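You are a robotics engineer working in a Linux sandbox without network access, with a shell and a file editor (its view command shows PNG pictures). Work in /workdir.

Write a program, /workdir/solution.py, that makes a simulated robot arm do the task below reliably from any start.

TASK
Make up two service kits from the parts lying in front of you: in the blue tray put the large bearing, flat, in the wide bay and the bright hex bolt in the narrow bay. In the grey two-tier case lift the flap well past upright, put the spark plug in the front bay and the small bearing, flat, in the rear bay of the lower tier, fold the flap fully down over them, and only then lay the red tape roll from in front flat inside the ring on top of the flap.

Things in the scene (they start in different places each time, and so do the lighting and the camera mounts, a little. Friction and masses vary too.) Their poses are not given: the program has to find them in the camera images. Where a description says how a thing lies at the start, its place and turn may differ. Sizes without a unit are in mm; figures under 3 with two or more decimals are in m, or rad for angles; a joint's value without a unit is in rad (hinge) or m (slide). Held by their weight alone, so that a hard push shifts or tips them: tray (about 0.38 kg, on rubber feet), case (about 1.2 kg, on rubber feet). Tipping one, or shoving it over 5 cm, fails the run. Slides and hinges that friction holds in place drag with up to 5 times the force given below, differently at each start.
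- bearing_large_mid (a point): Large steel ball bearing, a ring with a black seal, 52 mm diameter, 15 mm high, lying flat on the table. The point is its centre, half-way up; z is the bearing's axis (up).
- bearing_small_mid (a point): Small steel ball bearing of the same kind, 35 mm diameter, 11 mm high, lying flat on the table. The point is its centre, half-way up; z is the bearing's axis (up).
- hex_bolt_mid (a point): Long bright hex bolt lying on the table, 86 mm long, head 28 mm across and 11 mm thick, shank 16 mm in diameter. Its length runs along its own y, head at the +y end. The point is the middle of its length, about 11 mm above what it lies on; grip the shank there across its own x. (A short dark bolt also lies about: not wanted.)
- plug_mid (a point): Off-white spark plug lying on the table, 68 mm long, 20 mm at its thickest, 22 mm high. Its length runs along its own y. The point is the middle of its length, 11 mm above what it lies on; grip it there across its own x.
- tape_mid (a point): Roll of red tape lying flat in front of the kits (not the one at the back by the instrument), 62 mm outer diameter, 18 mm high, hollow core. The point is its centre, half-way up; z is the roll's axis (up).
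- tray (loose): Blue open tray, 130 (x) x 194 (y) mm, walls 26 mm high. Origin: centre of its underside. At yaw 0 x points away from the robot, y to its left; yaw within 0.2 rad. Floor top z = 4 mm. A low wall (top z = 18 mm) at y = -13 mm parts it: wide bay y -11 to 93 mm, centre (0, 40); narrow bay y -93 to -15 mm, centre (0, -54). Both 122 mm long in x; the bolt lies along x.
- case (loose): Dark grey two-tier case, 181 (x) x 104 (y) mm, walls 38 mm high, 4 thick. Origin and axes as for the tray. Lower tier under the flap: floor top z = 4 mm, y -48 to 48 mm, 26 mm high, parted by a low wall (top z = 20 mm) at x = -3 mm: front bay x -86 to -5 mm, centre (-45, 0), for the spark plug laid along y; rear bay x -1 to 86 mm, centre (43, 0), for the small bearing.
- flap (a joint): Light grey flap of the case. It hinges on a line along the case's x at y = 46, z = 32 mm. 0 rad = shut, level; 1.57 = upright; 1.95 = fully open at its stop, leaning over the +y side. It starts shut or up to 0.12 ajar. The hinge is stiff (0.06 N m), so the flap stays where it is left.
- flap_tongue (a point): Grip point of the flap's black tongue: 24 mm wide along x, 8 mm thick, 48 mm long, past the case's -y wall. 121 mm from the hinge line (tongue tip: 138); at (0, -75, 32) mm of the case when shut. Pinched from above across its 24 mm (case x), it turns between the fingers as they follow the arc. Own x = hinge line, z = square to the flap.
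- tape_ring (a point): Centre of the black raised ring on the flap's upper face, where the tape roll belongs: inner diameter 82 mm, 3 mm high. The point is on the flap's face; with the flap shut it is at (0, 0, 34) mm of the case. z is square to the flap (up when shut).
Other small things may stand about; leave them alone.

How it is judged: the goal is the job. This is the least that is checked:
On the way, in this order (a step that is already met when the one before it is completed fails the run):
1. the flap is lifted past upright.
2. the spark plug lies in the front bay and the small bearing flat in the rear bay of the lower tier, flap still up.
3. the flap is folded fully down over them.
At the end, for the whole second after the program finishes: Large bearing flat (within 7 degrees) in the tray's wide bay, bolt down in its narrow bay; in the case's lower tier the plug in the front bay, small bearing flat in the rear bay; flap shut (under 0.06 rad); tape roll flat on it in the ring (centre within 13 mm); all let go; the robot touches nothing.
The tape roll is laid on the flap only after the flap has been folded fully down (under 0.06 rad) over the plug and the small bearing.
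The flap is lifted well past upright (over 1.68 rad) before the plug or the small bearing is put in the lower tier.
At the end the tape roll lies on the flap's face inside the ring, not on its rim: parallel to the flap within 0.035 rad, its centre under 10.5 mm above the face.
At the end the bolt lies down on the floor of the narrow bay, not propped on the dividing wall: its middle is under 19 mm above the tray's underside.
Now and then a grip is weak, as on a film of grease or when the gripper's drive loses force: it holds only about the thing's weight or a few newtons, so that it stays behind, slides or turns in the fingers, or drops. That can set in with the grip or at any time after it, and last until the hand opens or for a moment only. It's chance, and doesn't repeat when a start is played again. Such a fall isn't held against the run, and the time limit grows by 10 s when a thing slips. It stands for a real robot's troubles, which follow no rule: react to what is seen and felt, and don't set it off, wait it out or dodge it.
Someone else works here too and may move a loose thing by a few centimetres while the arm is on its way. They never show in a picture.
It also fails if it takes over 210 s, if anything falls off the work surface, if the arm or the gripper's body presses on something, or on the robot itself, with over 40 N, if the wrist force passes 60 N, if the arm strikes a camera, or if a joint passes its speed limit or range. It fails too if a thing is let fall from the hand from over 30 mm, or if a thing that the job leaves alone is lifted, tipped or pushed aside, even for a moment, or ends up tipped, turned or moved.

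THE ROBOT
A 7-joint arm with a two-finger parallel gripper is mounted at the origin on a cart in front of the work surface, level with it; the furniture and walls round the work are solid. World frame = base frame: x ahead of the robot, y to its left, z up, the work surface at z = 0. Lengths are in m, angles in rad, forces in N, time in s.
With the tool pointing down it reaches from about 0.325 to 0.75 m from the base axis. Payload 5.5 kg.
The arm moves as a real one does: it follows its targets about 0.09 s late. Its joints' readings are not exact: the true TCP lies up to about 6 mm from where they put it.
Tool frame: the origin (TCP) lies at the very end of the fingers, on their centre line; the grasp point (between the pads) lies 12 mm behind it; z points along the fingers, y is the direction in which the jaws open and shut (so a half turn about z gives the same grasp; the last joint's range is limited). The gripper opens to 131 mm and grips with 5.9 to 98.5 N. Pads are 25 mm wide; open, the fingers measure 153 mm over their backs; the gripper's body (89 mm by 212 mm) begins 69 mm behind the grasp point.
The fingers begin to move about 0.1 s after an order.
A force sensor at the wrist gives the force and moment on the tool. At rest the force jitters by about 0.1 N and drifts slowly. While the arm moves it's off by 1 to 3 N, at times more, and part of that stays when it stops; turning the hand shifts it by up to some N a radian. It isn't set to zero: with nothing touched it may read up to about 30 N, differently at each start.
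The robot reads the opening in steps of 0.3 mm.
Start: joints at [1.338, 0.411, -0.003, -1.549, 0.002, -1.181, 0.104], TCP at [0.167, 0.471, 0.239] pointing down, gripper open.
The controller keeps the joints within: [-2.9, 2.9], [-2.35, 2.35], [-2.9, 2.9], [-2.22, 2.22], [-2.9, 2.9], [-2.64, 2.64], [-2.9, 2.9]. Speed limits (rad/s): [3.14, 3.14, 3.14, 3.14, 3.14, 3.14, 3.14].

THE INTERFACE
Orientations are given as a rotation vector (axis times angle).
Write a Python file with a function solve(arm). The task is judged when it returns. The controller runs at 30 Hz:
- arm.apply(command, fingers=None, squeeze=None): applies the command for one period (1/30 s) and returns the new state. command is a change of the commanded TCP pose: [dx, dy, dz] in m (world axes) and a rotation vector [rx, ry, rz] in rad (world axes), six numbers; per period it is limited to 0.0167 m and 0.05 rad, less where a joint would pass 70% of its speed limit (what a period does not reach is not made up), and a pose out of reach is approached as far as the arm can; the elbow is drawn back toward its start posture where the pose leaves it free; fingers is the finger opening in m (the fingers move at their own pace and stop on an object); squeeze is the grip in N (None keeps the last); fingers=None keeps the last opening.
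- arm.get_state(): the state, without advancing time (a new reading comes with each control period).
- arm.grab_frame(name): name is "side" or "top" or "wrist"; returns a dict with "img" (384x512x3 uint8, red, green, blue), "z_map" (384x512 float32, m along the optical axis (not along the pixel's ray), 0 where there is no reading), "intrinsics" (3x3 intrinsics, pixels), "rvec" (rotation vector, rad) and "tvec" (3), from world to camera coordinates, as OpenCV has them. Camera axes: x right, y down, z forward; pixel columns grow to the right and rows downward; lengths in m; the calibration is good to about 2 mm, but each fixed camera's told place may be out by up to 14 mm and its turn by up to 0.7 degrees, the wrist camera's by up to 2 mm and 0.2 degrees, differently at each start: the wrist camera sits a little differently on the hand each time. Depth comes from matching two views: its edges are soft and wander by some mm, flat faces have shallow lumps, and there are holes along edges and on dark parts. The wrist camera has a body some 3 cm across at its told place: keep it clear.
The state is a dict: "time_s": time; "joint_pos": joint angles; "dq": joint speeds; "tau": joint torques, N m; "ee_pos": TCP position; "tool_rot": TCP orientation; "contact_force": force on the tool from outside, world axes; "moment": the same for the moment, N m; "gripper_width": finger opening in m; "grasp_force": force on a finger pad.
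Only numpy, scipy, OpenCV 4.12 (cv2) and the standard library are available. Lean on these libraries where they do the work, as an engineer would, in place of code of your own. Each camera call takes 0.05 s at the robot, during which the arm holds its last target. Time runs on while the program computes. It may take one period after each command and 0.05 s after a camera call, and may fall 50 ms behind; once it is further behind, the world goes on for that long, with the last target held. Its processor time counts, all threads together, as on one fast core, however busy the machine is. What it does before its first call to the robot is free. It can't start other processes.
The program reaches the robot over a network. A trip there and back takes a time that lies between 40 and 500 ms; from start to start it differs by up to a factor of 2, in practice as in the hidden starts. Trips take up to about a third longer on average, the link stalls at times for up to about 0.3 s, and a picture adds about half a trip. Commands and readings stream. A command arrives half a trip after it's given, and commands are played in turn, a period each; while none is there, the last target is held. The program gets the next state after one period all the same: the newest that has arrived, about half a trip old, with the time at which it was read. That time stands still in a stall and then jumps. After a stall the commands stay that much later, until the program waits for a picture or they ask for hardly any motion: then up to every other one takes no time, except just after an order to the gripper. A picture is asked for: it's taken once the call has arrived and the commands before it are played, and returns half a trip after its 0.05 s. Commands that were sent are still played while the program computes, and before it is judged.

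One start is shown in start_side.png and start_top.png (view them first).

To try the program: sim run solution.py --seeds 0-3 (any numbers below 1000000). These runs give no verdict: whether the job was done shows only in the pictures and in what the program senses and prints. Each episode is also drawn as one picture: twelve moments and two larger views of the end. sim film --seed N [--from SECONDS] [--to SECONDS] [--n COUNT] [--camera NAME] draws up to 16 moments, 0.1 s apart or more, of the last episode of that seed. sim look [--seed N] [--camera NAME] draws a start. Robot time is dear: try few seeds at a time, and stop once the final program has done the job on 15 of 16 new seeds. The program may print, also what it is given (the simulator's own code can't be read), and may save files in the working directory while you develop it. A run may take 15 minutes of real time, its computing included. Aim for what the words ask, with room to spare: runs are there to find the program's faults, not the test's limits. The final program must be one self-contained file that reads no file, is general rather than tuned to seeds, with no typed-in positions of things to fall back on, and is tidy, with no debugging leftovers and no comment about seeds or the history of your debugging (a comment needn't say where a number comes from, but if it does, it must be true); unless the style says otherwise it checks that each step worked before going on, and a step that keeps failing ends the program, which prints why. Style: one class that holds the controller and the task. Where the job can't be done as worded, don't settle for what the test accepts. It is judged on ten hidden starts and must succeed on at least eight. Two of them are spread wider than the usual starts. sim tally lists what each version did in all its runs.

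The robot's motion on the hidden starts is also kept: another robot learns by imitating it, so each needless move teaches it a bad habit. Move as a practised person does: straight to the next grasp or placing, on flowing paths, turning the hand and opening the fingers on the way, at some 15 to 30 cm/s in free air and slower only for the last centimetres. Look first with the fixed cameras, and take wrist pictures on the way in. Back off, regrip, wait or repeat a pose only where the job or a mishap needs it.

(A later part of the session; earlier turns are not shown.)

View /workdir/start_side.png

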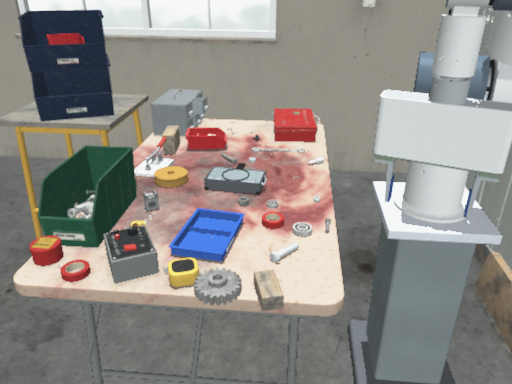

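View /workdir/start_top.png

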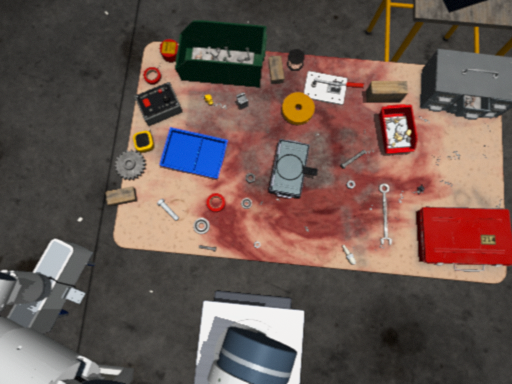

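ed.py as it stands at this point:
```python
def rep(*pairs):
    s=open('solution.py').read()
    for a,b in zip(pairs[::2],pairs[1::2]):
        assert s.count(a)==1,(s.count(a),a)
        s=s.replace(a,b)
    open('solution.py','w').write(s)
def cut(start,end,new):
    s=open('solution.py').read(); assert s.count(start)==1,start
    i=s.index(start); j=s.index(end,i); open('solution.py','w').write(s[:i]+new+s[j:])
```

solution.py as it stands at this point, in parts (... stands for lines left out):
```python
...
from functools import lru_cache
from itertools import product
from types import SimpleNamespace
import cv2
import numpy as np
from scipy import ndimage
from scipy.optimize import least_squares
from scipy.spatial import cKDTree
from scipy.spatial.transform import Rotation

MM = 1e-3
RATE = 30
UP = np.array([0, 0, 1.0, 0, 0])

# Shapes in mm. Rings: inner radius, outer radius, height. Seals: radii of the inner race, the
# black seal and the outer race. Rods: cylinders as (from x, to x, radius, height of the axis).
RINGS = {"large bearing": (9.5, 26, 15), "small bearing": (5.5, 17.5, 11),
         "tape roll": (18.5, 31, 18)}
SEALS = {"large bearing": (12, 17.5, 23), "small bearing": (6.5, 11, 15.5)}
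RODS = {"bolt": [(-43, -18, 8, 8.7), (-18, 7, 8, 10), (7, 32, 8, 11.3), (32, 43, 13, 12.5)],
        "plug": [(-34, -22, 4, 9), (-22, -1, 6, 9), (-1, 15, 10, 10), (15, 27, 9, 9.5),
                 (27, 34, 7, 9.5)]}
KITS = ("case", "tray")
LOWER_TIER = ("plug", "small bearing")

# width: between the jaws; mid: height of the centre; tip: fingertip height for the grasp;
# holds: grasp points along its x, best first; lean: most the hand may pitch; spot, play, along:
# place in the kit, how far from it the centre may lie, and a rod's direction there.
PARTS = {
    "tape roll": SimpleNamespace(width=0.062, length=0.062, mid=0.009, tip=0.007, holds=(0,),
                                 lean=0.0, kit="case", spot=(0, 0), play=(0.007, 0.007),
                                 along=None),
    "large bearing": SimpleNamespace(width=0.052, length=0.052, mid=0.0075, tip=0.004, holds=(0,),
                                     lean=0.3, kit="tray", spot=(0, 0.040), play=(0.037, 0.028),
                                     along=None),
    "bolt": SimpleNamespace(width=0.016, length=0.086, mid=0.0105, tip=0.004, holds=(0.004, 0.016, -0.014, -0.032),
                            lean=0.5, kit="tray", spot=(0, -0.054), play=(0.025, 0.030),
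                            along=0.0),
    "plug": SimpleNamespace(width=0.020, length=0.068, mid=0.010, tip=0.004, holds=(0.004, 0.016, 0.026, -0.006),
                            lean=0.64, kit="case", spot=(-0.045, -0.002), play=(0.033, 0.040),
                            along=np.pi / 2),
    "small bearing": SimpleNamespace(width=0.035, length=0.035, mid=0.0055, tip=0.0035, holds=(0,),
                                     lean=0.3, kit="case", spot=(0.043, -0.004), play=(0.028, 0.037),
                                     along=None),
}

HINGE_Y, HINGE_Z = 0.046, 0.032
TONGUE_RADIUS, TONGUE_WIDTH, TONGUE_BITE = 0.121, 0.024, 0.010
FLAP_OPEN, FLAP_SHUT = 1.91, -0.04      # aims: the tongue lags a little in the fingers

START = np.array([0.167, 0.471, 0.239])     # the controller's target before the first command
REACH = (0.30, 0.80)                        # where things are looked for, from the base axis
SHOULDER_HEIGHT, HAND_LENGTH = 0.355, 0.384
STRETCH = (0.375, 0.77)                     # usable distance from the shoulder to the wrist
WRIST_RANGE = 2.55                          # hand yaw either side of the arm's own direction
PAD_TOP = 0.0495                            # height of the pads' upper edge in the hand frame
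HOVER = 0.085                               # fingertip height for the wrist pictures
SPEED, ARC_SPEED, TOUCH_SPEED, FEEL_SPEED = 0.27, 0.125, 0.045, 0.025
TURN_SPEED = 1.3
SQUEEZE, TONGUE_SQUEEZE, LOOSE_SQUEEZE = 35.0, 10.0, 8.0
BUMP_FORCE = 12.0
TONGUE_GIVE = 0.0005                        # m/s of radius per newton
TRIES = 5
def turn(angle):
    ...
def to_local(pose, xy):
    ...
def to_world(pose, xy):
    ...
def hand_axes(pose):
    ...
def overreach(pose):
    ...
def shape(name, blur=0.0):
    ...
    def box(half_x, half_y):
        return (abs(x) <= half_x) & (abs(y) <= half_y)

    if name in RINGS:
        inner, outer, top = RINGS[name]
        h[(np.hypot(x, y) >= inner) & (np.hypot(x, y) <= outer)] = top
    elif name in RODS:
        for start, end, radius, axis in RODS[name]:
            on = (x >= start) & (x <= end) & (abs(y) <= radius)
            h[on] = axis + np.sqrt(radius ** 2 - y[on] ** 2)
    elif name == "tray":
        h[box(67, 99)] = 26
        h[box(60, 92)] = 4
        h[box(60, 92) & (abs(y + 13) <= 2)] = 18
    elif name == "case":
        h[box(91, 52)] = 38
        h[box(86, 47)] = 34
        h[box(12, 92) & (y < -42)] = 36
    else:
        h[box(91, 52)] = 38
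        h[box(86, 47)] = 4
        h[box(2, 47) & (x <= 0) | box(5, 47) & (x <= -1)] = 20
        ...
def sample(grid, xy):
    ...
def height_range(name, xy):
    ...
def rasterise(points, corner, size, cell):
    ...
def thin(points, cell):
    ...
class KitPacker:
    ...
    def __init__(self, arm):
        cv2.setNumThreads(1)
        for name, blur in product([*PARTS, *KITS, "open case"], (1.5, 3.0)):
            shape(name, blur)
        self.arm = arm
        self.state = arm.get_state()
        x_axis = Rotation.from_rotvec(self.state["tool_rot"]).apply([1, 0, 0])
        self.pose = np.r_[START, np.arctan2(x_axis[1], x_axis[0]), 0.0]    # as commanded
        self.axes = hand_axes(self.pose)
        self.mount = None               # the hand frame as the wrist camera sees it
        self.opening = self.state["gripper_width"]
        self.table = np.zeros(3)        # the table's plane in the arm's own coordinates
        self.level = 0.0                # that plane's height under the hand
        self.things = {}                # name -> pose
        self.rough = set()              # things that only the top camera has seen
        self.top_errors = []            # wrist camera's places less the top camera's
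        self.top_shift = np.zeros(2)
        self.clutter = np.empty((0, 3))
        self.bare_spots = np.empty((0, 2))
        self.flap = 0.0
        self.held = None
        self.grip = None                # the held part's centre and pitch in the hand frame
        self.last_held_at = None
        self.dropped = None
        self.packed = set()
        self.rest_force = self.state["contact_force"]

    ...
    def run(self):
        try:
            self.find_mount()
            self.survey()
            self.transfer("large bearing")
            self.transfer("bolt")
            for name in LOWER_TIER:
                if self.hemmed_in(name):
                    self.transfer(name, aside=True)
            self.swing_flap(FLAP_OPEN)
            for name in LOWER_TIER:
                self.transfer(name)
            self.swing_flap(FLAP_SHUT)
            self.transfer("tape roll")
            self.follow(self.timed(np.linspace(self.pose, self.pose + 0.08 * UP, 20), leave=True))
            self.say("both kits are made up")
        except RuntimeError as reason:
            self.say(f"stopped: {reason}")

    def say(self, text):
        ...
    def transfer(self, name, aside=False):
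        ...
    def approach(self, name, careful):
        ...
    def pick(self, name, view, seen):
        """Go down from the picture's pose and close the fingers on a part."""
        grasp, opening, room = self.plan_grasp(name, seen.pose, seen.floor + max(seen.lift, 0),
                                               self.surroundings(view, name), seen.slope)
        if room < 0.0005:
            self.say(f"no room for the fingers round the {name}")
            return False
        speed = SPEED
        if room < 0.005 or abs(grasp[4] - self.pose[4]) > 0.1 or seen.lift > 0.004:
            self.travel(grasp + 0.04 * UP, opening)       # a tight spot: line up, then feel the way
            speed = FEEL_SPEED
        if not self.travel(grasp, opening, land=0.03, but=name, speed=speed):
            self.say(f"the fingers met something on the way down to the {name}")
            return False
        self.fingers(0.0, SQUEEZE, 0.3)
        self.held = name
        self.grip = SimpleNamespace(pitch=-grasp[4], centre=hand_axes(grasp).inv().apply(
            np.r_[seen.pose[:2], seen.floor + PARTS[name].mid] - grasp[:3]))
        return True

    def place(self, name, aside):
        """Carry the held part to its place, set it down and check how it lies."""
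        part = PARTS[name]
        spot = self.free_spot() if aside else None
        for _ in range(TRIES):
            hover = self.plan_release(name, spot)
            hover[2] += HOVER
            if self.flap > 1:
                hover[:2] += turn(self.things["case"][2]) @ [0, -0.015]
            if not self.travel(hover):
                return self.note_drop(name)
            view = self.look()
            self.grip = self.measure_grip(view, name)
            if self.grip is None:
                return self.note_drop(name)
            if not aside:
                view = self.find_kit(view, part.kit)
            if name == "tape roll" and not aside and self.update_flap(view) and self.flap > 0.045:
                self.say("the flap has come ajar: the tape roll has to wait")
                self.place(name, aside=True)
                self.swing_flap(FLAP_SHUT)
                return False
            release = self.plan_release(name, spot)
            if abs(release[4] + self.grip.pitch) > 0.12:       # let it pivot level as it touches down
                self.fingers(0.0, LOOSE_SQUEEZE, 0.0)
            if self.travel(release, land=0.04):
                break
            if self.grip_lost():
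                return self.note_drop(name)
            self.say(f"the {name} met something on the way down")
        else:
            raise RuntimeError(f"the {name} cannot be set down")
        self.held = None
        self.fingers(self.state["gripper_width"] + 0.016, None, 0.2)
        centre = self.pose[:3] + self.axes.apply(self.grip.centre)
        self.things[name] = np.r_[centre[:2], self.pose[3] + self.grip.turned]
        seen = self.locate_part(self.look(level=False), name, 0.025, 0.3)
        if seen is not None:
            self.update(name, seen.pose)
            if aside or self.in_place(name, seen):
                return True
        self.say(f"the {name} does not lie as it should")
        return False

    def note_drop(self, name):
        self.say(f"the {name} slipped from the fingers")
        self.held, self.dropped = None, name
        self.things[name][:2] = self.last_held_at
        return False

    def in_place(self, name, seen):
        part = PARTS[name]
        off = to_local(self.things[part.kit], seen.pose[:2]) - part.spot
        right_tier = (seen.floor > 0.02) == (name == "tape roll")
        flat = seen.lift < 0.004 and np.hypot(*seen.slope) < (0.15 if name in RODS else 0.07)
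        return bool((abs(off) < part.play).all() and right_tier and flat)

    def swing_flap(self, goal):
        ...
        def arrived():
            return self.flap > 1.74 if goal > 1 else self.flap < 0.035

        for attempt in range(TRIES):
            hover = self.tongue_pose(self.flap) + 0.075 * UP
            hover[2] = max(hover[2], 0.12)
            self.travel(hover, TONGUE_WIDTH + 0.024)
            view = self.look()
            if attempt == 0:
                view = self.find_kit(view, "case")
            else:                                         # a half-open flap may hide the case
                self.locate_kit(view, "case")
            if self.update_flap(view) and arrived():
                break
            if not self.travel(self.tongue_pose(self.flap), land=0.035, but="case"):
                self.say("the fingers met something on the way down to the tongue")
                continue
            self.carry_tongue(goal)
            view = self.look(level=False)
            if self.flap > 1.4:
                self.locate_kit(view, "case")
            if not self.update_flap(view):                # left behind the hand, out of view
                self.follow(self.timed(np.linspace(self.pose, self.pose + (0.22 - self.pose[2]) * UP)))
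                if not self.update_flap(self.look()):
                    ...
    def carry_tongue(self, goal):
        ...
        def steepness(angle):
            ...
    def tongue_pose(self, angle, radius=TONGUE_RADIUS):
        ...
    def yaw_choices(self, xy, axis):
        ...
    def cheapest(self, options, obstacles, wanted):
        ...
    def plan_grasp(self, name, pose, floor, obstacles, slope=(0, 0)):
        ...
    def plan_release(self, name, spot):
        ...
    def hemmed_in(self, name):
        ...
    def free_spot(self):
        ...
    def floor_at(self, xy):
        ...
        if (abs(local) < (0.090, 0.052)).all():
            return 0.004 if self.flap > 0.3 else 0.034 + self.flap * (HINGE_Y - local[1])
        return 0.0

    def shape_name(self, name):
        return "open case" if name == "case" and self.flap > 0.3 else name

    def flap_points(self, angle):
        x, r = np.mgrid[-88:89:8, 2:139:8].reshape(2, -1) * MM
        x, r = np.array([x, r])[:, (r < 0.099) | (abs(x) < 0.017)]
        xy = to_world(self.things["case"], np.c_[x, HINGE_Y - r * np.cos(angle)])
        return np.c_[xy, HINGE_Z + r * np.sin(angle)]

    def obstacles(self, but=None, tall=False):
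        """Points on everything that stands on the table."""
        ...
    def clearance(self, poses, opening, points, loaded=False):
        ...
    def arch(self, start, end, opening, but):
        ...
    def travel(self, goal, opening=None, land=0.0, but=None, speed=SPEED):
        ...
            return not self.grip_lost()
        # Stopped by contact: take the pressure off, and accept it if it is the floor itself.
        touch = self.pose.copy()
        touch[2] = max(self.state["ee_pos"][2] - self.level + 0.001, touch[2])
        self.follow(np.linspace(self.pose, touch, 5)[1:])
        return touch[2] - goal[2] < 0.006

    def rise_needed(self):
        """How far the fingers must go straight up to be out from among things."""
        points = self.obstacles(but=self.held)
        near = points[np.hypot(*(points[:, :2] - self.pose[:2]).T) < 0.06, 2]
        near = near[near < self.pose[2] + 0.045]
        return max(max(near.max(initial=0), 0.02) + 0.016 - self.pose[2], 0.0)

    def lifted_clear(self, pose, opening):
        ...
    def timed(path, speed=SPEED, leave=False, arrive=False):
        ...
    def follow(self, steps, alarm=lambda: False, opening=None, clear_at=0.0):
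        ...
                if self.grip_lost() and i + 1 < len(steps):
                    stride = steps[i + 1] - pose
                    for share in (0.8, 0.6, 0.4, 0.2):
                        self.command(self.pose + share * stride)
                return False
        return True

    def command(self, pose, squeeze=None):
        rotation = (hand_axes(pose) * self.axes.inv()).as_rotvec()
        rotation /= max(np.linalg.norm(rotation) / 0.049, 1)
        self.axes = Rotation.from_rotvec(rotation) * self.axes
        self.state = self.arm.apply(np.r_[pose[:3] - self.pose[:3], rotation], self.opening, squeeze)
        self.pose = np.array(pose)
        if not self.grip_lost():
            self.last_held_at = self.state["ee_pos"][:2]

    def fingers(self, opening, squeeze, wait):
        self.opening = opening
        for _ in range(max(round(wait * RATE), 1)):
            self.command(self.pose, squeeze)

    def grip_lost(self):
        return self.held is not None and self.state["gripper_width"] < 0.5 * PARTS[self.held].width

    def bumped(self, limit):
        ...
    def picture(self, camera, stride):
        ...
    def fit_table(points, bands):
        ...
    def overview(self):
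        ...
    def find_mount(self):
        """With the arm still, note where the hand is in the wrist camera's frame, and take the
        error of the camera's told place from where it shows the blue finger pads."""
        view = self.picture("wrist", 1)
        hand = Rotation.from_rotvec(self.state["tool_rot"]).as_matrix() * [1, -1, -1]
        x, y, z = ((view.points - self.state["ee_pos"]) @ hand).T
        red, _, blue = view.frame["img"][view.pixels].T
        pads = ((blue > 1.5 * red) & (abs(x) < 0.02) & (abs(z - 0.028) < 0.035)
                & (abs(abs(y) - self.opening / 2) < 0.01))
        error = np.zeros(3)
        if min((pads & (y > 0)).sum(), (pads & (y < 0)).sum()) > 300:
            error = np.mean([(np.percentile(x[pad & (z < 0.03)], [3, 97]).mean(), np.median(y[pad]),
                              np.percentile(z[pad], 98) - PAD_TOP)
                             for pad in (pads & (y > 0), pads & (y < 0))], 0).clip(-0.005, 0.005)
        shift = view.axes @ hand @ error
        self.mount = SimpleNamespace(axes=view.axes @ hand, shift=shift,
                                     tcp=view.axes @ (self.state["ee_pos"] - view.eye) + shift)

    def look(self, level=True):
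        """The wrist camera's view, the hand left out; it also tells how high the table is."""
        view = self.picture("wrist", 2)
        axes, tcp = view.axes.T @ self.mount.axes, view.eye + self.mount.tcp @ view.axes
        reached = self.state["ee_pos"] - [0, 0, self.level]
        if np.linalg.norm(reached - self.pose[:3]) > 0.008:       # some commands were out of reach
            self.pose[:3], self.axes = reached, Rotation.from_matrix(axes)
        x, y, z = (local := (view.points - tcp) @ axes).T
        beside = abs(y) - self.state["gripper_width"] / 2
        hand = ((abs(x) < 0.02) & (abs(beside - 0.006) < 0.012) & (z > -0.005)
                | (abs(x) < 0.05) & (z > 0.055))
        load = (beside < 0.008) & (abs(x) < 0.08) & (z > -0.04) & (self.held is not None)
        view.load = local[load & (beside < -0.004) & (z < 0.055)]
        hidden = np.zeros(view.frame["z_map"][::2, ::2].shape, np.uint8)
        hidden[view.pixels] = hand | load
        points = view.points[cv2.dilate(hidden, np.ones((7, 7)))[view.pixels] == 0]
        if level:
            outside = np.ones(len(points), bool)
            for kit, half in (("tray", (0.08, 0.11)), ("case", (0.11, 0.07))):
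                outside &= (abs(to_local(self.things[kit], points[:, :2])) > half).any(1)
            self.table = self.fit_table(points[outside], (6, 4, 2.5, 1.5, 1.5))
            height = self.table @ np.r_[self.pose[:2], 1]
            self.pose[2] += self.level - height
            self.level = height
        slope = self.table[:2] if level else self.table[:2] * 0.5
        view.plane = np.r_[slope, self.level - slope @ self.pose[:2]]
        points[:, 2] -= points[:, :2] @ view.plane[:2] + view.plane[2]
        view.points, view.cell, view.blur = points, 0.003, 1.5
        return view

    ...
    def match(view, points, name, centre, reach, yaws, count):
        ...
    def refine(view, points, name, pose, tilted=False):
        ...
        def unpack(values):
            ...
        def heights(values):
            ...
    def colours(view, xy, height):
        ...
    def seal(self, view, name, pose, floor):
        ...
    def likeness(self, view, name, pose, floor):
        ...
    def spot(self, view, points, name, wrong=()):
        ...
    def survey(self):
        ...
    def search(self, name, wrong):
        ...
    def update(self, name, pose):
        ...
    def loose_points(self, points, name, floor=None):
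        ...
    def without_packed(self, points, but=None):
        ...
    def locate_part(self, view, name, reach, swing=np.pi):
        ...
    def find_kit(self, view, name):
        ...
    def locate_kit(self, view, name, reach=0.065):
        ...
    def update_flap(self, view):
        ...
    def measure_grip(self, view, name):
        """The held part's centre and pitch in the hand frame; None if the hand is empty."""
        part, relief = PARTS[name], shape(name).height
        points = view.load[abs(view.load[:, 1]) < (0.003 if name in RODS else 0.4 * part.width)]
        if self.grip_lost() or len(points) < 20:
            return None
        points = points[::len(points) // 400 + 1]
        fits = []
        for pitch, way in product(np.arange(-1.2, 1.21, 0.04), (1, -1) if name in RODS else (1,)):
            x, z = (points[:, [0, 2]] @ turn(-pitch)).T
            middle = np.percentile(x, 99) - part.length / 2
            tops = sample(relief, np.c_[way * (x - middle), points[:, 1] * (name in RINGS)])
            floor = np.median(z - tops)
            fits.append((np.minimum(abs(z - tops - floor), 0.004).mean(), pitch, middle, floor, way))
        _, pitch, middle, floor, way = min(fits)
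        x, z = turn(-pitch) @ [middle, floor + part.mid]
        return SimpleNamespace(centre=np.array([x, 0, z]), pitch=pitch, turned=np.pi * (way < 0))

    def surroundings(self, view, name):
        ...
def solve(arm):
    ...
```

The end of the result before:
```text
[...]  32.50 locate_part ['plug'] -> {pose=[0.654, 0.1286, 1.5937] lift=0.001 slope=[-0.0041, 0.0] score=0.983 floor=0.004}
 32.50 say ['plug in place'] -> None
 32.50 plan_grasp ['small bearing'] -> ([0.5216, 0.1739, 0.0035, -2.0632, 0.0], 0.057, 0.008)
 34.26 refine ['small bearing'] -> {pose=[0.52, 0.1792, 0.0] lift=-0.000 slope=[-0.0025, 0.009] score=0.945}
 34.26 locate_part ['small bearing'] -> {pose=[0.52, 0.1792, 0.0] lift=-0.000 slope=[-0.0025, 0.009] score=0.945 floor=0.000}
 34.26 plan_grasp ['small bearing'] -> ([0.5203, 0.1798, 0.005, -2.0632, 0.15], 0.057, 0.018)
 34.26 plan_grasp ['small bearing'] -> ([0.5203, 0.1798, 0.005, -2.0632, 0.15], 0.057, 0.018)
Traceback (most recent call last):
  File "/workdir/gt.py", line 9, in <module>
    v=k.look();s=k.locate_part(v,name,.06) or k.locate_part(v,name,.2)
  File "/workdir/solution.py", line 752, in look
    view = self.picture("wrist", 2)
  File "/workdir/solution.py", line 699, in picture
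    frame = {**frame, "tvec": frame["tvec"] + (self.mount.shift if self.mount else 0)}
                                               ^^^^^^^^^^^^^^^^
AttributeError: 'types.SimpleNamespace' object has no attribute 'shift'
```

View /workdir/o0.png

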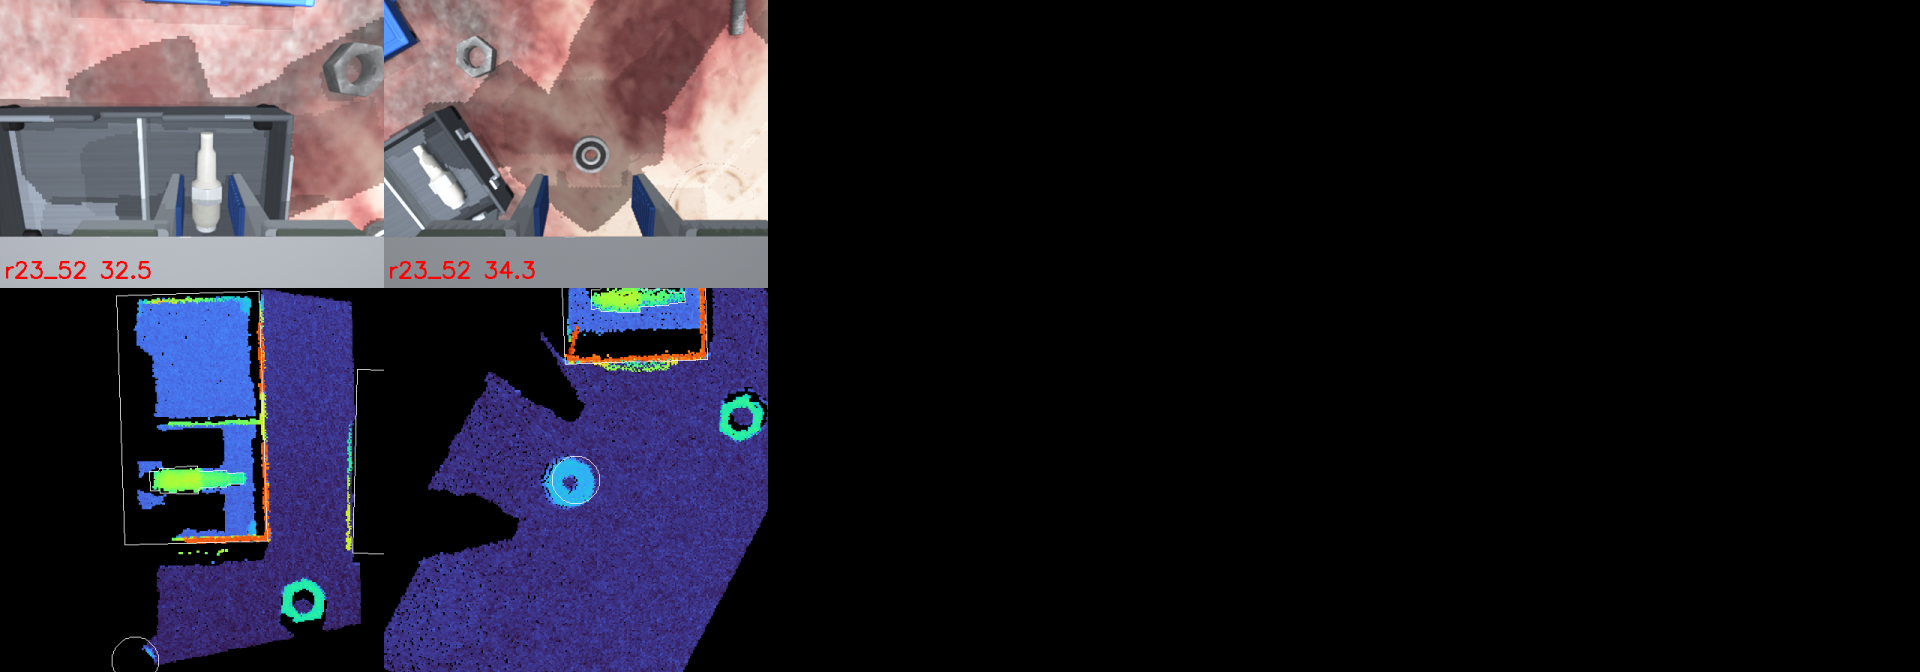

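```bash
cd /workdir; python3 - <<'E'
from ed import *
cut('# width: between the jaws;','HINGE_Y, HINGE_Z','''# width: between the jaws; mid: height of the centre; tip: fingertip height for the grasp;
# lean: most the hand may pitch; holds: grasp points along the part's x, best first;
# spot: its place in the kit; play: how far from there it may lie; along: a rod's yaw in the kit.
# The survey looks for them in this order, the most distinct first.
PARTS = {
    "tape roll": SimpleNamespace(
        width=0.062, length=0.062, mid=0.009, tip=0.007, lean=0.0, holds=(0,),
        kit="case", spot=(0, 0), play=(0.007, 0.007), along=None),
    "large bearing": SimpleNamespace(
        width=0.052, length=0.052, mid=0.0075, tip=0.004, lean=0.3, holds=(0,),
        kit="tray", spot=(0, 0.040), play=(0.037, 0.028), along=None),
    "bolt": SimpleNamespace(
        width=0.016, length=0.086, mid=0.0105, tip=0.004, lean=0.5,
        holds=(0.004, 0.016, -0.014, -0.032),
        kit="tray", spot=(0, -0.054), play=(0.025, 0.030), along=0.0),
    "plug": SimpleNamespace(
        width=0.020, length=0.068, mid=0.010, tip=0.004, lean=0.64,
        holds=(0.004, 0.016, 0.026, -0.006),
        kit="case", spot=(-0.045, -0.002), play=(0.033, 0.040), along=np.pi / 2),
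    "small bearing": SimpleNamespace(
        width=0.035, length=0.035, mid=0.0055, tip=0.0035, lean=0.3, holds=(0,),
        kit="case", spot=(0.043, -0.004), play=(0.028, 0.037), along=None),
}

''')
rep('1.91, -0.04      # aims','1.91, -0.05          # aims',
'h[box(2, 47) & (x <= 0) | box(5, 47) & (x <= -1)] = 20','h[box(5, 47) & (x <= 0)] = 20',
'''        if room < 0.005 or abs(grasp[4] - self.pose[4]) > 0.1 or seen.lift > 0.004:
''','''        if room < (0.012 if abs(grasp[4] - self.pose[4]) > 0.2 else 0.005) or seen.lift > 0.004:
''',
'''        self.grip = SimpleNamespace(pitch=-grasp[4], centre=hand_axes(grasp).inv().apply(
            np.r_[seen.pose[:2], seen.floor + PARTS[name].mid] - grasp[:3]))
''','''        centre = np.r_[seen.pose[:2], seen.floor + PARTS[name].mid]
        self.grip = SimpleNamespace(centre=self.axes.inv().apply(centre - grasp[:3]),
                                    pitch=-grasp[4], turned=seen.pose[2] - grasp[3])
''',
'''            self.grip = self.measure_grip(view, name)
            if self.grip is None:
                return self.note_drop(name)
''','''            if self.grip_lost():
                return self.note_drop(name)
            self.grip = self.measure_grip(view, name) or self.grip
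''',
'in the hand frame; None if the hand is empty."""','in the hand frame; None if too little shows."""',
'if self.grip_lost() or len(points) < 20:','if len(points) < 20:',
'# the held part\'s centre and pitch in the hand frame','# the held part\'s centre, pitch and turn in the hand frame',
'''        reached = self.state["ee_pos"] - [0, 0, self.level]
        if np.linalg.norm(reached - self.pose[:3]) > 0.008:       # some commands were out of reach
            self.pose[:3], self.axes = reached, Rotation.from_matrix(axes)
''','''        self.catch_up()
''',
'''    def fingers(self''','''    def catch_up(self):
        """If the arm stays short of its target, as at the end of its reach, go on from there."""
        def shortfall():
            return self.pose[:3] + [0, 0, self.level] - self.state["ee_pos"]

        if np.linalg.norm(shortfall()) > 0.007:
            self.fingers(self.opening, None, 0.6)
            if np.linalg.norm(shortfall()) > 0.005:
                self.pose[:3] -= shortfall()
                self.axes = Rotation.from_rotvec(self.state["tool_rot"]) * HAND_TO_TOOL

    def fingers(self''',
'UP = np.array([0, 0, 1.0, 0, 0])\n','UP = np.array([0, 0, 1.0, 0, 0])\nHAND_TO_TOOL = Rotation.from_euler("x", np.pi)\n',
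'hand = Rotation.from_rotvec(self.state["tool_rot"]).as_matrix() * [1, -1, -1]','hand = (Rotation.from_rotvec(self.state["tool_rot"]) * HAND_TO_TOOL).as_matrix()',
'''        x, y, z = (local := (view.points - tcp) @ axes).T
''','''        local = (view.points - tcp) @ axes
        x, y, z = local.T
''',
'''                self.follow(self.timed(np.linspace(self.pose, self.pose + (0.22 - self.pose[2]) * UP)))
''','''                self.rise(0.22 - self.pose[2])
''',
'''            self.follow(self.timed(np.linspace(self.pose, self.pose + 0.08 * UP, 20), leave=True))
''','''            self.rise(0.08)
''',
'''    def rise_needed(self):''','''    def rise(self, height):
        self.follow(self.timed(np.linspace(self.pose, self.pose + height * UP, 20), leave=True))

    def rise_needed(self):''',
'''    def note_drop(self, name):
''','''    def note_drop(self, name):
        """Remember where a part was lost; returns False, as the placing has failed."""
''',
'''    def in_place(self, name, seen):
''','''    def in_place(self, name, seen):
        """Whether a part that has been seen lies flat in its place."""
''',
'''    def flap_points(self, angle):
''','''    def flap_points(self, angle):
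        """Points on the flap and its tongue at a given angle."""
''',
'''    def command(self, pose, squeeze=None):
''','''    def command(self, pose, squeeze=None):
        """One control period towards a hand pose."""
''',
'''    def fingers(self, opening, squeeze, wait):
''','''    def fingers(self, opening, squeeze, wait):
        """Order the fingers, and hold still for the time they need."""
''')
E
awk 'length>100{print FILENAME": "FNR": "$0}' solution.py; sed -n '/def place/,/def note_drop/p;/def picture/,$p' solution.py
```

```text
solution.py: 324:             if abs(release[4] + self.grip.pitch) > 0.12:       # let it pivot level as it touches down
solution.py: 402:         arc = np.array([[TONGUE_RADIUS * angle, 0, 0] for angle in np.linspace(self.flap, goal, 60)])
solution.py: 456:         for yaw, pitch, gap, hold in product(self.yaw_choices(xy, pose[2] if name in RODS else None),
solution.py: 538:                 xy = to_world(pose, (4 * cells - len(shape(self.shape_name(name)).height) // 2) * MM)
solution.py: 575:         for lift, swerve in product((0, 0.03, 0.06, 0.1, 0.15, 0.21), (0, -0.08, 0.08, -0.16, 0.16)):
solution.py: 579:             curves.append((1 - t) ** 3 * start + 3 * t * (1 - t) * ((1 - t) * a + t * b) + t ** 3 * end)
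solution.py: 686:         self.state = self.arm.apply(np.r_[pose[:3] - self.pose[:3], rotation], self.opening, squeeze)
solution.py: 852:         fit = least_squares(lambda values: (heights(values) - points[:, 2]) / MM, np.zeros(free.sum()),
solution.py: 876:         inner, seal, outer = (self.colours(view, centres + radius * circle, floor + RINGS[name][2] * MM)
solution.py: 878:         contrast = np.percentile(1 - seal.sum(-1) / np.minimum(inner.sum(-1), outer.sum(-1)), 30, axis=1)
solution.py: 909:                 score += self.likeness(view, name, pose, 0.0 if name in KITS else self.floor_at(place))
solution.py: 945:             pose = self.spot(view, self.loose_points(view.points + shift, name) - shift, name, wrong)
solution.py: 1005:             seen = self.refine(view, self.loose_points(points, name, floor), name, pose, tilted=True)
solution.py: 1010:             if fits and (name not in SEALS or self.seal(view, name, seen.pose, floor + seen.lift)[0] > 0.5):
solution.py: 1053:         eye = np.arctan2(view.eye[2] - HINGE_Z, HINGE_Y - to_local(self.things["case"], view.eye[:2])[1])
solution.py: 1074:             fits.append((np.minimum(abs(z - tops - floor), 0.004).mean(), pitch, middle, floor, way))
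solution.py: 1090:         return np.vstack([thin(points[points[:, 2] > 0.005], 0.003), known[unseen | (known[:, 2] > 0.045)]])
    def place(self, name, aside):
        """Carry the held part to its place, set it down and check how it lies."""
        part = PARTS[name]
        spot = self.free_spot() if aside else None
        for _ in range(TRIES):
            hover = self.plan_release(name, spot)
            hover[2] += HOVER
            if self.flap > 1:
                hover[:2] += turn(self.things["case"][2]) @ [0, -0.015]
            if not self.travel(hover):
                return self.note_drop(name)
            view = self.look()
            if self.grip_lost():
                return self.note_drop(name)
            self.grip = self.measure_grip(view, name) or self.grip
            if not aside:
                view = self.find_kit(view, part.kit)
            if name == "tape roll" and not aside and self.update_flap(view) and self.flap > 0.045:
                self.say("the flap has come ajar: the tape roll has to wait")
                self.place(name, aside=True)
                self.swing_flap(FLAP_SHUT)
                return False
            release = self.plan_release(name, spot)
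            if abs(release[4] + self.grip.pitch) > 0.12:       # let it pivot level as it touches down
                self.fingers(0.0, LOOSE_SQUEEZE, 0.0)
            if self.travel(release, land=0.04):
                break
            if self.grip_lost():
                return self.note_drop(name)
            self.say(f"the {name} met something on the way down")
        else:
            raise RuntimeError(f"the {name} cannot be set down")
        self.held = None
        self.fingers(self.state["gripper_width"] + 0.016, None, 0.2)
        centre = self.pose[:3] + self.axes.apply(self.grip.centre)
        self.things[name] = np.r_[centre[:2], self.pose[3] + self.grip.turned]
        seen = self.locate_part(self.look(level=False), name, 0.025, 0.3)
        if seen is not None:
            self.update(name, seen.pose)
            if aside or self.in_place(name, seen):
                return True
        self.say(f"the {name} does not lie as it should")
        return False

    def note_drop(self, name):
    def picture(self, camera, stride):
        """A frame, and its depth as world points without those that hang off steep edges."""
        frame = self.arm.grab_frame(camera)
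        self.state = self.arm.get_state()
        depth, matrix = frame["z_map"], frame["intrinsics"]
        good = depth > 0
        if camera == "wrist":
            frame = {**frame, "tvec": frame["tvec"] + (self.mount.shift if self.mount else 0)}
            kernel = np.ones((3, 3), np.uint8)
            spread = cv2.dilate(depth, kernel) - cv2.erode(np.where(good, depth, 9), kernel)
            good &= spread < 0.04 * depth
        v, u = np.array(np.nonzero(good[::stride, ::stride])) * stride
        rays = np.c_[u, v, np.ones(len(u))] @ np.linalg.inv(matrix).T
        axes = Rotation.from_rotvec(frame["rvec"]).as_matrix()
        points = (rays * depth[v, u, None] - frame["tvec"]) @ axes
        return SimpleNamespace(frame=frame, points=points, eye=-frame["tvec"] @ axes,
                               axes=axes, pixels=(v // stride, u // stride))

    @staticmethod
    def fit_table(points, bands):
        """The plane z = a x + b y + c through the table, by fits to ever narrower bands."""
        points = points[abs(points[:, 2]) < 0.035][::4]
        rows = np.c_[points[:, :2], np.ones(len(points))]
        plane = np.array([0, 0, np.percentile(points[:, 2], 40)])
        for band in bands:
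            on = abs(points[:, 2] - rows @ plane) < band * MM
            plane = np.linalg.lstsq(rows[on], points[on, 2], rcond=None)[0]
        return plane

    def overview(self):
        """The top camera's view of the part of the table that is within reach."""
        view = self.picture("top", 1)
        x, y, z = view.points.T
        points = view.points[(x > 0.2) & (np.hypot(x, y) < REACH[1] + 0.15) & (z > -0.04)]
        view.plane = self.fit_table(points, (15, 10, 7, 5, 5))
        points[:, 2] -= points[:, :2] @ view.plane[:2] + view.plane[2]
        view.points, view.cell, view.blur = points, 0.004, 3.0
        view.white = np.percentile(view.frame["img"][::4, ::4].min(2), 99)
        return view

    def find_mount(self):
        """With the arm still, note where the hand is in the wrist camera's frame, and take the
        error of the camera's told place from where it shows the blue finger pads."""
        view = self.picture("wrist", 1)
        hand = (Rotation.from_rotvec(self.state["tool_rot"]) * HAND_TO_TOOL).as_matrix()
        x, y, z = ((view.points - self.state["ee_pos"]) @ hand).T
        red, _, blue = view.frame["img"][view.pixels].T
        pads = ((blue > 1.5 * red) & (abs(x) < 0.02) & (abs(z - 0.028) < 0.035)
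                & (abs(abs(y) - self.opening / 2) < 0.01))
        error = np.zeros(3)
        if min((pads & (y > 0)).sum(), (pads & (y < 0)).sum()) > 300:
            error = np.mean([(np.percentile(x[pad & (z < 0.03)], [3, 97]).mean(), np.median(y[pad]),
                              np.percentile(z[pad], 98) - PAD_TOP)
                             for pad in (pads & (y > 0), pads & (y < 0))], 0).clip(-0.005, 0.005)
        shift = view.axes @ hand @ error
        self.mount = SimpleNamespace(axes=view.axes @ hand, shift=shift,
                                     tcp=view.axes @ (self.state["ee_pos"] - view.eye) + shift)

    def look(self, level=True):
        """The wrist camera's view, the hand left out; it also tells how high the table is."""
        view = self.picture("wrist", 2)
        axes, tcp = view.axes.T @ self.mount.axes, view.eye + self.mount.tcp @ view.axes
        self.catch_up()
        local = (view.points - tcp) @ axes
        x, y, z = local.T
        beside = abs(y) - self.state["gripper_width"] / 2
        hand = ((abs(x) < 0.02) & (abs(beside - 0.006) < 0.012) & (z > -0.005)
                | (abs(x) < 0.05) & (z > 0.055))
        load = (beside < 0.008) & (abs(x) < 0.08) & (z > -0.04) & (self.held is not None)
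        view.load = local[load & (beside < -0.004) & (z < 0.055)]
        hidden = np.zeros(view.frame["z_map"][::2, ::2].shape, np.uint8)
        hidden[view.pixels] = hand | load
        points = view.points[cv2.dilate(hidden, np.ones((7, 7)))[view.pixels] == 0]
        if level:
            outside = np.ones(len(points), bool)
            for kit, half in (("tray", (0.08, 0.11)), ("case", (0.11, 0.07))):
                outside &= (abs(to_local(self.things[kit], points[:, :2])) > half).any(1)
            self.table = self.fit_table(points[outside], (6, 4, 2.5, 1.5, 1.5))
            height = self.table @ np.r_[self.pose[:2], 1]
            self.pose[2] += self.level - height
            self.level = height
        slope = self.table[:2] if level else self.table[:2] * 0.5
        view.plane = np.r_[slope, self.level - slope @ self.pose[:2]]
        points[:, 2] -= points[:, :2] @ view.plane[:2] + view.plane[2]
        view.points, view.cell, view.blur = points, 0.003, 1.5
        return view

    @staticmethod
    def match(view, points, name, centre, reach, yaws, count):
        """The best few (pose, share of the shape's relief explained) within reach of a centre."""
        model, cell = shape(name, view.blur), view.cell
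        half = int(len(model.height) // 2 * MM / cell) + 1
        margin = np.ceil(np.broadcast_to(reach, 2) / cell).astype(int) + half
        corner = centre - margin * cell
        height, known = rasterise(points, corner, 2 * margin + 1, cell)
        height = np.minimum(height, model.height.max() + np.float32(0.008))
        grid = np.moveaxis(np.mgrid[-half:half + 1, -half:half + 1], 0, -1) * cell
        scores = []
        for yaw in yaws:
            relief, area = np.float32([sample(layer, grid @ turn(yaw))
                                       for layer in (model.height, model.area)])
            cross, surplus, seen = (cv2.matchTemplate(a, b, cv2.TM_CCORR) for a, b in (
                (height, area * relief), (height ** 2, area), (known, area * relief ** 2)))
            least = (0.3 if name not in PARTS else 0.5) * (area * relief ** 2).sum()
            scores.append((2 * cross - surplus) / np.maximum(seen, least))
        best, best_yaw = np.max(scores, 0), np.argmax(scores, 0)
        found = []
        for _ in range(count):
            i, j = np.unravel_index(best.argmax(), best.shape)
            found.append((np.r_[corner + (np.array([i, j]) + half) * cell, yaws[best_yaw[i, j]]],
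                          float(best[i, j])))
            cv2.circle(best, (int(j), int(i)), int(0.022 / cell), -9, -1)
        return found

    @staticmethod
    def refine(view, points, name, pose, tilted=False):
        """Fit a shape to the points by least squares, if asked with its lift and slope."""
        model = shape(name, view.blur)
        points = points[(abs(points[:, :2] - pose[:2]) < len(model.area) // 2 * MM).all(1)]
        points = points[sample(model.area, to_local(pose, points[:, :2])) > 0.5]
        points = points[::len(points) // 1500 + 1]
        if len(points) < 30:
            return SimpleNamespace(pose=pose, lift=0.0, slope=np.zeros(2), score=0.0)
        free = np.array([1, 1, name not in RINGS, tilted, tilted, tilted and name in RINGS], bool)

        def unpack(values):
            change = np.zeros(6)
            change[free] = values
            change *= (MM, MM, 0.02, MM, 0.03, 0.03)
            return pose + change[:3], max(change[3], -0.002), change[4:]

        def heights(values):
            at, lift, slope = unpack(values)
            local = to_local(at, points[:, :2])
            return sample(model.height, local) + sample(model.solid, local) * (lift + local @ slope)

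        fit = least_squares(lambda values: (heights(values) - points[:, 2]) / MM, np.zeros(free.sum()),
                            loss="soft_l1", f_scale=2, max_nfev=15, xtol=1e-2, ftol=1e-3)
        expected = heights(fit.x)
        error = np.minimum(abs(expected - points[:, 2]), model.height.max())
        at, lift, slope = unpack(fit.x)
        return SimpleNamespace(pose=at, lift=lift, slope=slope,
                               score=1 - (error ** 2).sum() / max((expected ** 2).sum(), 1e-9))

    @staticmethod
    def colours(view, xy, height):
        """The picture's colours at a 2-D array of places, at a height above the table."""
        frame = view.frame
        points = np.dstack([xy, xy @ view.plane[:2] + view.plane[2] + height])
        points = Rotation.from_rotvec(frame["rvec"]).apply(points.reshape(-1, 3)) + frame["tvec"]
        pixels = points @ frame["intrinsics"].T
        pixels = np.float32(pixels[:, :2] / pixels[:, 2:]).reshape(xy.shape)
        return cv2.remap(frame["img"], pixels, None, cv2.INTER_CUBIC) + 1.0

    def seal(self, view, name, pose, floor):
        """How plainly, from 0 to 1, a bearing's dark seal shows between its races nearly all the
        way round, and how white its outer race is."""
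        angles = np.linspace(0, 2 * np.pi, 16, endpoint=False)
        circle = np.c_[np.cos(angles), np.sin(angles)] * MM
        centres = pose[:2] + np.mgrid[-7:8, -7:8].reshape(2, -1).T[:, None] * MM
        inner, seal, outer = (self.colours(view, centres + radius * circle, floor + RINGS[name][2] * MM)
                              for radius in SEALS[name])
        contrast = np.percentile(1 - seal.sum(-1) / np.minimum(inner.sum(-1), outer.sum(-1)), 30, axis=1)
        return np.clip(6 * contrast.max(), 0, 1), np.median(outer[contrast.argmax()].min(-1))

    def likeness(self, view, name, pose, floor):
        """How well the top camera's colours at a pose suit a thing, from about 0 to about 1."""
        if name in SEALS:
            plain, white = self.seal(view, name, pose, floor)
            return plain + 2 * min(white / view.white - 0.55, 0.05)
        model = shape(name)
        top = floor + 0.8 * model.height.max()
        cells = np.argwhere(cv2.erode(model.solid, np.ones((3, 3))))[::7] - len(model.solid) // 2
        colour = np.median(self.colours(view, to_world(pose, cells * MM)[None], top)[0], 0)
        if name == "tape roll":
            return 1 - colour[1:].max() / colour[0]
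        if name == "tray":
            return 1 - colour[0] / colour[2]
        if name == "case":
            return colour.min() / colour.max()
        return colour.min() / view.white

    def spot(self, view, points, name, wrong=()):
        """The likeliest pose of a thing in the top camera's view, or None."""
        yaws = ([0.0] if name in RINGS else np.arange(20) * np.pi / 10 if name in RODS
                else np.arange(-4, 5) * 0.1)
        centre, reach = np.array([REACH[1] / 2 + 0.14, 0]), (REACH[1] / 2 - 0.14, 0.52)
        best = (0.0, None)
        for pose, score in self.match(view, points, name, centre, reach, yaws,
                                      30 if name in SEALS else 10):
            place = pose[:2] + self.top_shift
            if score > 0.3 and REACH[0] < np.hypot(*place) < REACH[1] and all(
                    np.hypot(*(place - other)) > 0.025 for other in wrong):
                score += self.likeness(view, name, pose, 0.0 if name in KITS else self.floor_at(place))
                best = max(best, (score, pose), key=lambda option: option[0])
        if best[0] < 0.7:
            return None
        return self.refine(view, points, name, best[1]).pose

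    def survey(self):
        """Find every thing with the top camera, and map what else stands about."""
        view = self.overview()
        points = view.points
        corner, size, cell = np.array([0.2, -0.96]), (96, 240), 0.008
        height, known = rasterise(points, corner, size, cell)
        lumps = cv2.GaussianBlur(ndimage.median_filter(height * (height < 0.012), 9), (0, 0), 1.5)
        points[:, 2] -= ndimage.map_coordinates(lumps, ((points[:, :2] - corner) / cell).T, order=1)
        for name in (*KITS, *PARTS):
            pose = self.spot(view, points, name)
            if pose is None:
                raise RuntimeError(f"the top camera does not show the {name}")
            self.things[name] = pose
            self.rough.add(name)
            points = points[sample(shape(name).area, to_local(pose, points[:, :2])) < 0.5]
        bare = ndimage.binary_erosion((known > 0) & (height < 0.012), iterations=6)
        spots = corner + np.argwhere(bare) * cell
        self.bare_spots = spots[abs(np.hypot(*spots.T) - 0.5) < 0.1]
        height, _ = rasterise(points, corner, size, cell)
        height = np.where(ndimage.uniform_filter(height, 2) > 0.006, height, 0)
        cells = np.argwhere(height > 0.007)
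        self.clutter = np.c_[corner + cells * cell, height[tuple(cells.T)]]

    def search(self, name, wrong):
        """Find a part again with the top camera, taking the arm out of its view if need be."""
        for bearing in np.roll([None, 0.75, -0.7], 1 - len(wrong)):
            if bearing is not None:
                self.travel(np.r_[turn(bearing) @ [0.5, 0], 0.15, bearing, 0])
            view = self.overview()
            shift = np.r_[self.top_shift, 0]
            pose = self.spot(view, self.loose_points(view.points + shift, name) - shift, name, wrong)
            if pose is not None:
                self.things[name] = pose + shift
                return
        raise RuntimeError(f"no camera shows the {name}")

    def update(self, name, pose):
        """Take a pose from the wrist camera, and learn the top camera's error from it."""
        if name in self.rough:
            self.rough.remove(name)
            error = pose[:2] - self.things[name][:2] + self.top_shift
            if np.hypot(*error) < 0.035:
                self.top_errors.append(error)
                shift = np.median(self.top_errors, 0)
                for other in self.rough:
                    self.things[other][:2] += shift - self.top_shift
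                self.top_shift = shift
        for part in self.packed:
            if PARTS[part].kit == name:
                old, inside = self.things[name], self.things[part]
                self.things[part] = np.r_[to_world(pose, to_local(old, inside[:2])),
                                          inside[2] + pose[2] - old[2]]
        self.things[name] = pose.copy()

    def loose_points(self, points, name, floor=None):
        """Points without the kits' walls and the packed parts. Their heights are from what is
        under each, or for those that stand clear of it from the given floor."""
        points = points[points[:, 2] < 0.075]
        points = np.c_[points, points[:, 2]]
        for kit in KITS:
            local = to_local(self.things[kit], points[:, :2])
            high, low = height_range(self.shape_name(kit), local)
            wall = (high - low > 0.005) & (points[:, 2] < high + 0.004)
            points[:, 2] -= low
            if kit == "case" and self.flap > 0.3:
                wall |= (abs(local[:, 0]) < 0.092) & (local[:, 1] > 0.04) & (points[:, 2] > 0.03)
            elif kit == "case":
                points[:, 2] -= (low > 0.03) * self.flap * (HINGE_Y - local[:, 1])
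            points = points[~wall]
        if floor is not None:
            points[:, 2] = np.where(points[:, 2] > 0.004, points[:, 3] - floor, points[:, 2])
        return self.without_packed(points[:, :3], but=name)

    def without_packed(self, points, but=None):
        for part in self.packed - {but}:
            if self.flap > 0.3 or PARTS[part].kit == "tray":
                local = to_local(self.things[part], points[:, :2])
                points = points[sample(shape(part, 3.0).solid, local) < 0.1]
        return points

    def locate_part(self, view, name, reach, swing=np.pi):
        """Find a part in a wrist view near where it is thought to be; None if it is not there."""
        centre = self.things[name][:2]
        points = view.points[(abs(view.points[:, :2] - centre) < reach + 0.06).all(1)]
        yaws = [0.0] if name in RINGS else self.things[name][2] + np.arange(-swing, swing, 0.25)
        for pose, score in self.match(view, self.loose_points(points, name), name, centre, reach,
                                      yaws, 3):
            if score < 0.3:
                break
            floor = self.floor_at(pose[:2])
            seen = self.refine(view, self.loose_points(points, name, floor), name, pose, tilted=True)
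            seen.floor = floor
            # A rod on the table has to fit closely, as other bolts lie there too.
            lowest = seen.lift - np.hypot(*seen.slope) * PARTS[name].length / 2
            fits = seen.score > (0.85 if name in RODS and not floor else 0.68) and lowest > -0.0045
            if fits and (name not in SEALS or self.seal(view, name, seen.pose, floor + seen.lift)[0] > 0.5):
                return seen
        return None

    def find_kit(self, view, name):
        """Locate a kit in a wrist view, or else in one from higher up; returns the view used."""
        if not self.locate_kit(view, name):
            self.travel(self.pose + 0.06 * UP)
            view = self.look()
            if not self.locate_kit(view, name, 0.11):
                raise RuntimeError(f"the wrist camera does not show the {name}")
        return view

    def locate_kit(self, view, name, reach=0.065):
        """Update a kit's pose from a wrist view. Returns False if it is not seen."""
        pose, model = self.things[name], self.shape_name(name)
        points = view.points[view.points[:, 2] < (0.07 if model == "case" else 0.044)]
        points[:, 2] = np.minimum(points[:, 2], 0.037)            # an ajar flap counts as shut
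        yaws = pose[2] + np.arange(-4, 5) * 0.08
        pose, _ = self.match(view, points, model, pose[:2], reach, yaws, 1)[0]
        seen = self.refine(view, points, model, pose)
        # Points on the thin walls' sides may have any height, so judge the fit with some play.
        points = self.without_packed(points)
        local = to_local(seen.pose, points[:, :2])
        high, low = height_range(model, local)
        misfit = np.maximum(points[:, 2] - high, low - points[:, 2]) > 0.006
        raised = ((points[:, 2] > 0.012) | (low > 0.012)) & (sample(shape(model).area, local) > 0.5)
        if raised.sum() < 200 or misfit[raised].mean() > 0.3:
            return False
        self.update(name, seen.pose)
        return True

    def update_flap(self, view):
        """Take the flap's angle as the commonest bearing, from the hinge, of points on its face.
        Returns False if it is not in view."""
        x, y = to_local(self.things["case"], view.points[:, :2]).T
        out, up = HINGE_Y - y, view.points[:, 2] - HINGE_Z
        radius, bearing = np.hypot(out, up), np.arctan2(up, out)
        plate = (abs(x) < 0.075) & (radius > 0.04) & (radius < 0.085)
        tongue = (abs(x) < 0.009) & (radius > 0.105) & (radius < 0.134)
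        on = (plate | tongue) & (bearing > -0.02) & (bearing < 2.1)
        if on.sum() < 60:
            return False
        eye = np.arctan2(view.eye[2] - HINGE_Z, HINGE_Y - to_local(self.things["case"], view.eye[:2])[1])
        half_thickness = np.where(tongue[on], 0.004, 0.002)
        angles = bearing[on] - np.sign(eye - bearing[on]) * half_thickness / radius[on]
        counts, edges = np.histogram(angles, np.arange(-0.2, 2.2, 0.04))
        mode = edges[np.convolve(counts, [1, 2, 1], "same").argmax()] + 0.02
        self.flap = float(np.median(angles[abs(angles - mode) < 0.08]))
        return True

    def measure_grip(self, view, name):
        """The held part's centre and pitch in the hand frame; None if too little shows."""
        part, relief = PARTS[name], shape(name).height
        points = view.load[abs(view.load[:, 1]) < (0.003 if name in RODS else 0.4 * part.width)]
        if len(points) < 20:
            return None
        points = points[::len(points) // 400 + 1]
        fits = []
        for pitch, way in product(np.arange(-1.2, 1.21, 0.04), (1, -1) if name in RODS else (1,)):
            x, z = (points[:, [0, 2]] @ turn(-pitch)).T
            middle = np.percentile(x, 99) - part.length / 2
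            tops = sample(relief, np.c_[way * (x - middle), points[:, 1] * (name in RINGS)])
            floor = np.median(z - tops)
            fits.append((np.minimum(abs(z - tops - floor), 0.004).mean(), pitch, middle, floor, way))
        _, pitch, middle, floor, way = min(fits)
        x, z = turn(-pitch) @ [middle, floor + part.mid]
        return SimpleNamespace(centre=np.array([x, 0, z]), pitch=pitch, turned=np.pi * (way < 0))

    def surroundings(self, view, name):
        """What stands round a part: as a wrist view shows it, and as known where it does not."""
        pose = self.things[name]
        points = view.points[(abs(view.points[:, :2] - pose[:2]) < 0.09).all(1)]
        own = sample(shape(name, 3.0).solid, to_local(pose, points[:, :2])) > 0.05
        points = points[~own | (points[:, 2] < 0.003)]
        points = points[cKDTree(points).query(points, 5)[0][:, -1] < 0.004]
        known = self.obstacles(but=name)
        known = known[(sample(shape(name, 3.0).solid, to_local(pose, known[:, :2])) < 0.7)
                      | (known[:, 2] > 0.045)]
        unseen = cKDTree(points[:, :2]).query(known[:, :2], distance_upper_bound=0.004)[0] > 0.004
        return np.vstack([thin(points[points[:, 2] > 0.005], 0.003), known[unseen | (known[:, 2] > 0.045)]])


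def solve(arm):
    KitPacker(arm).run()
```

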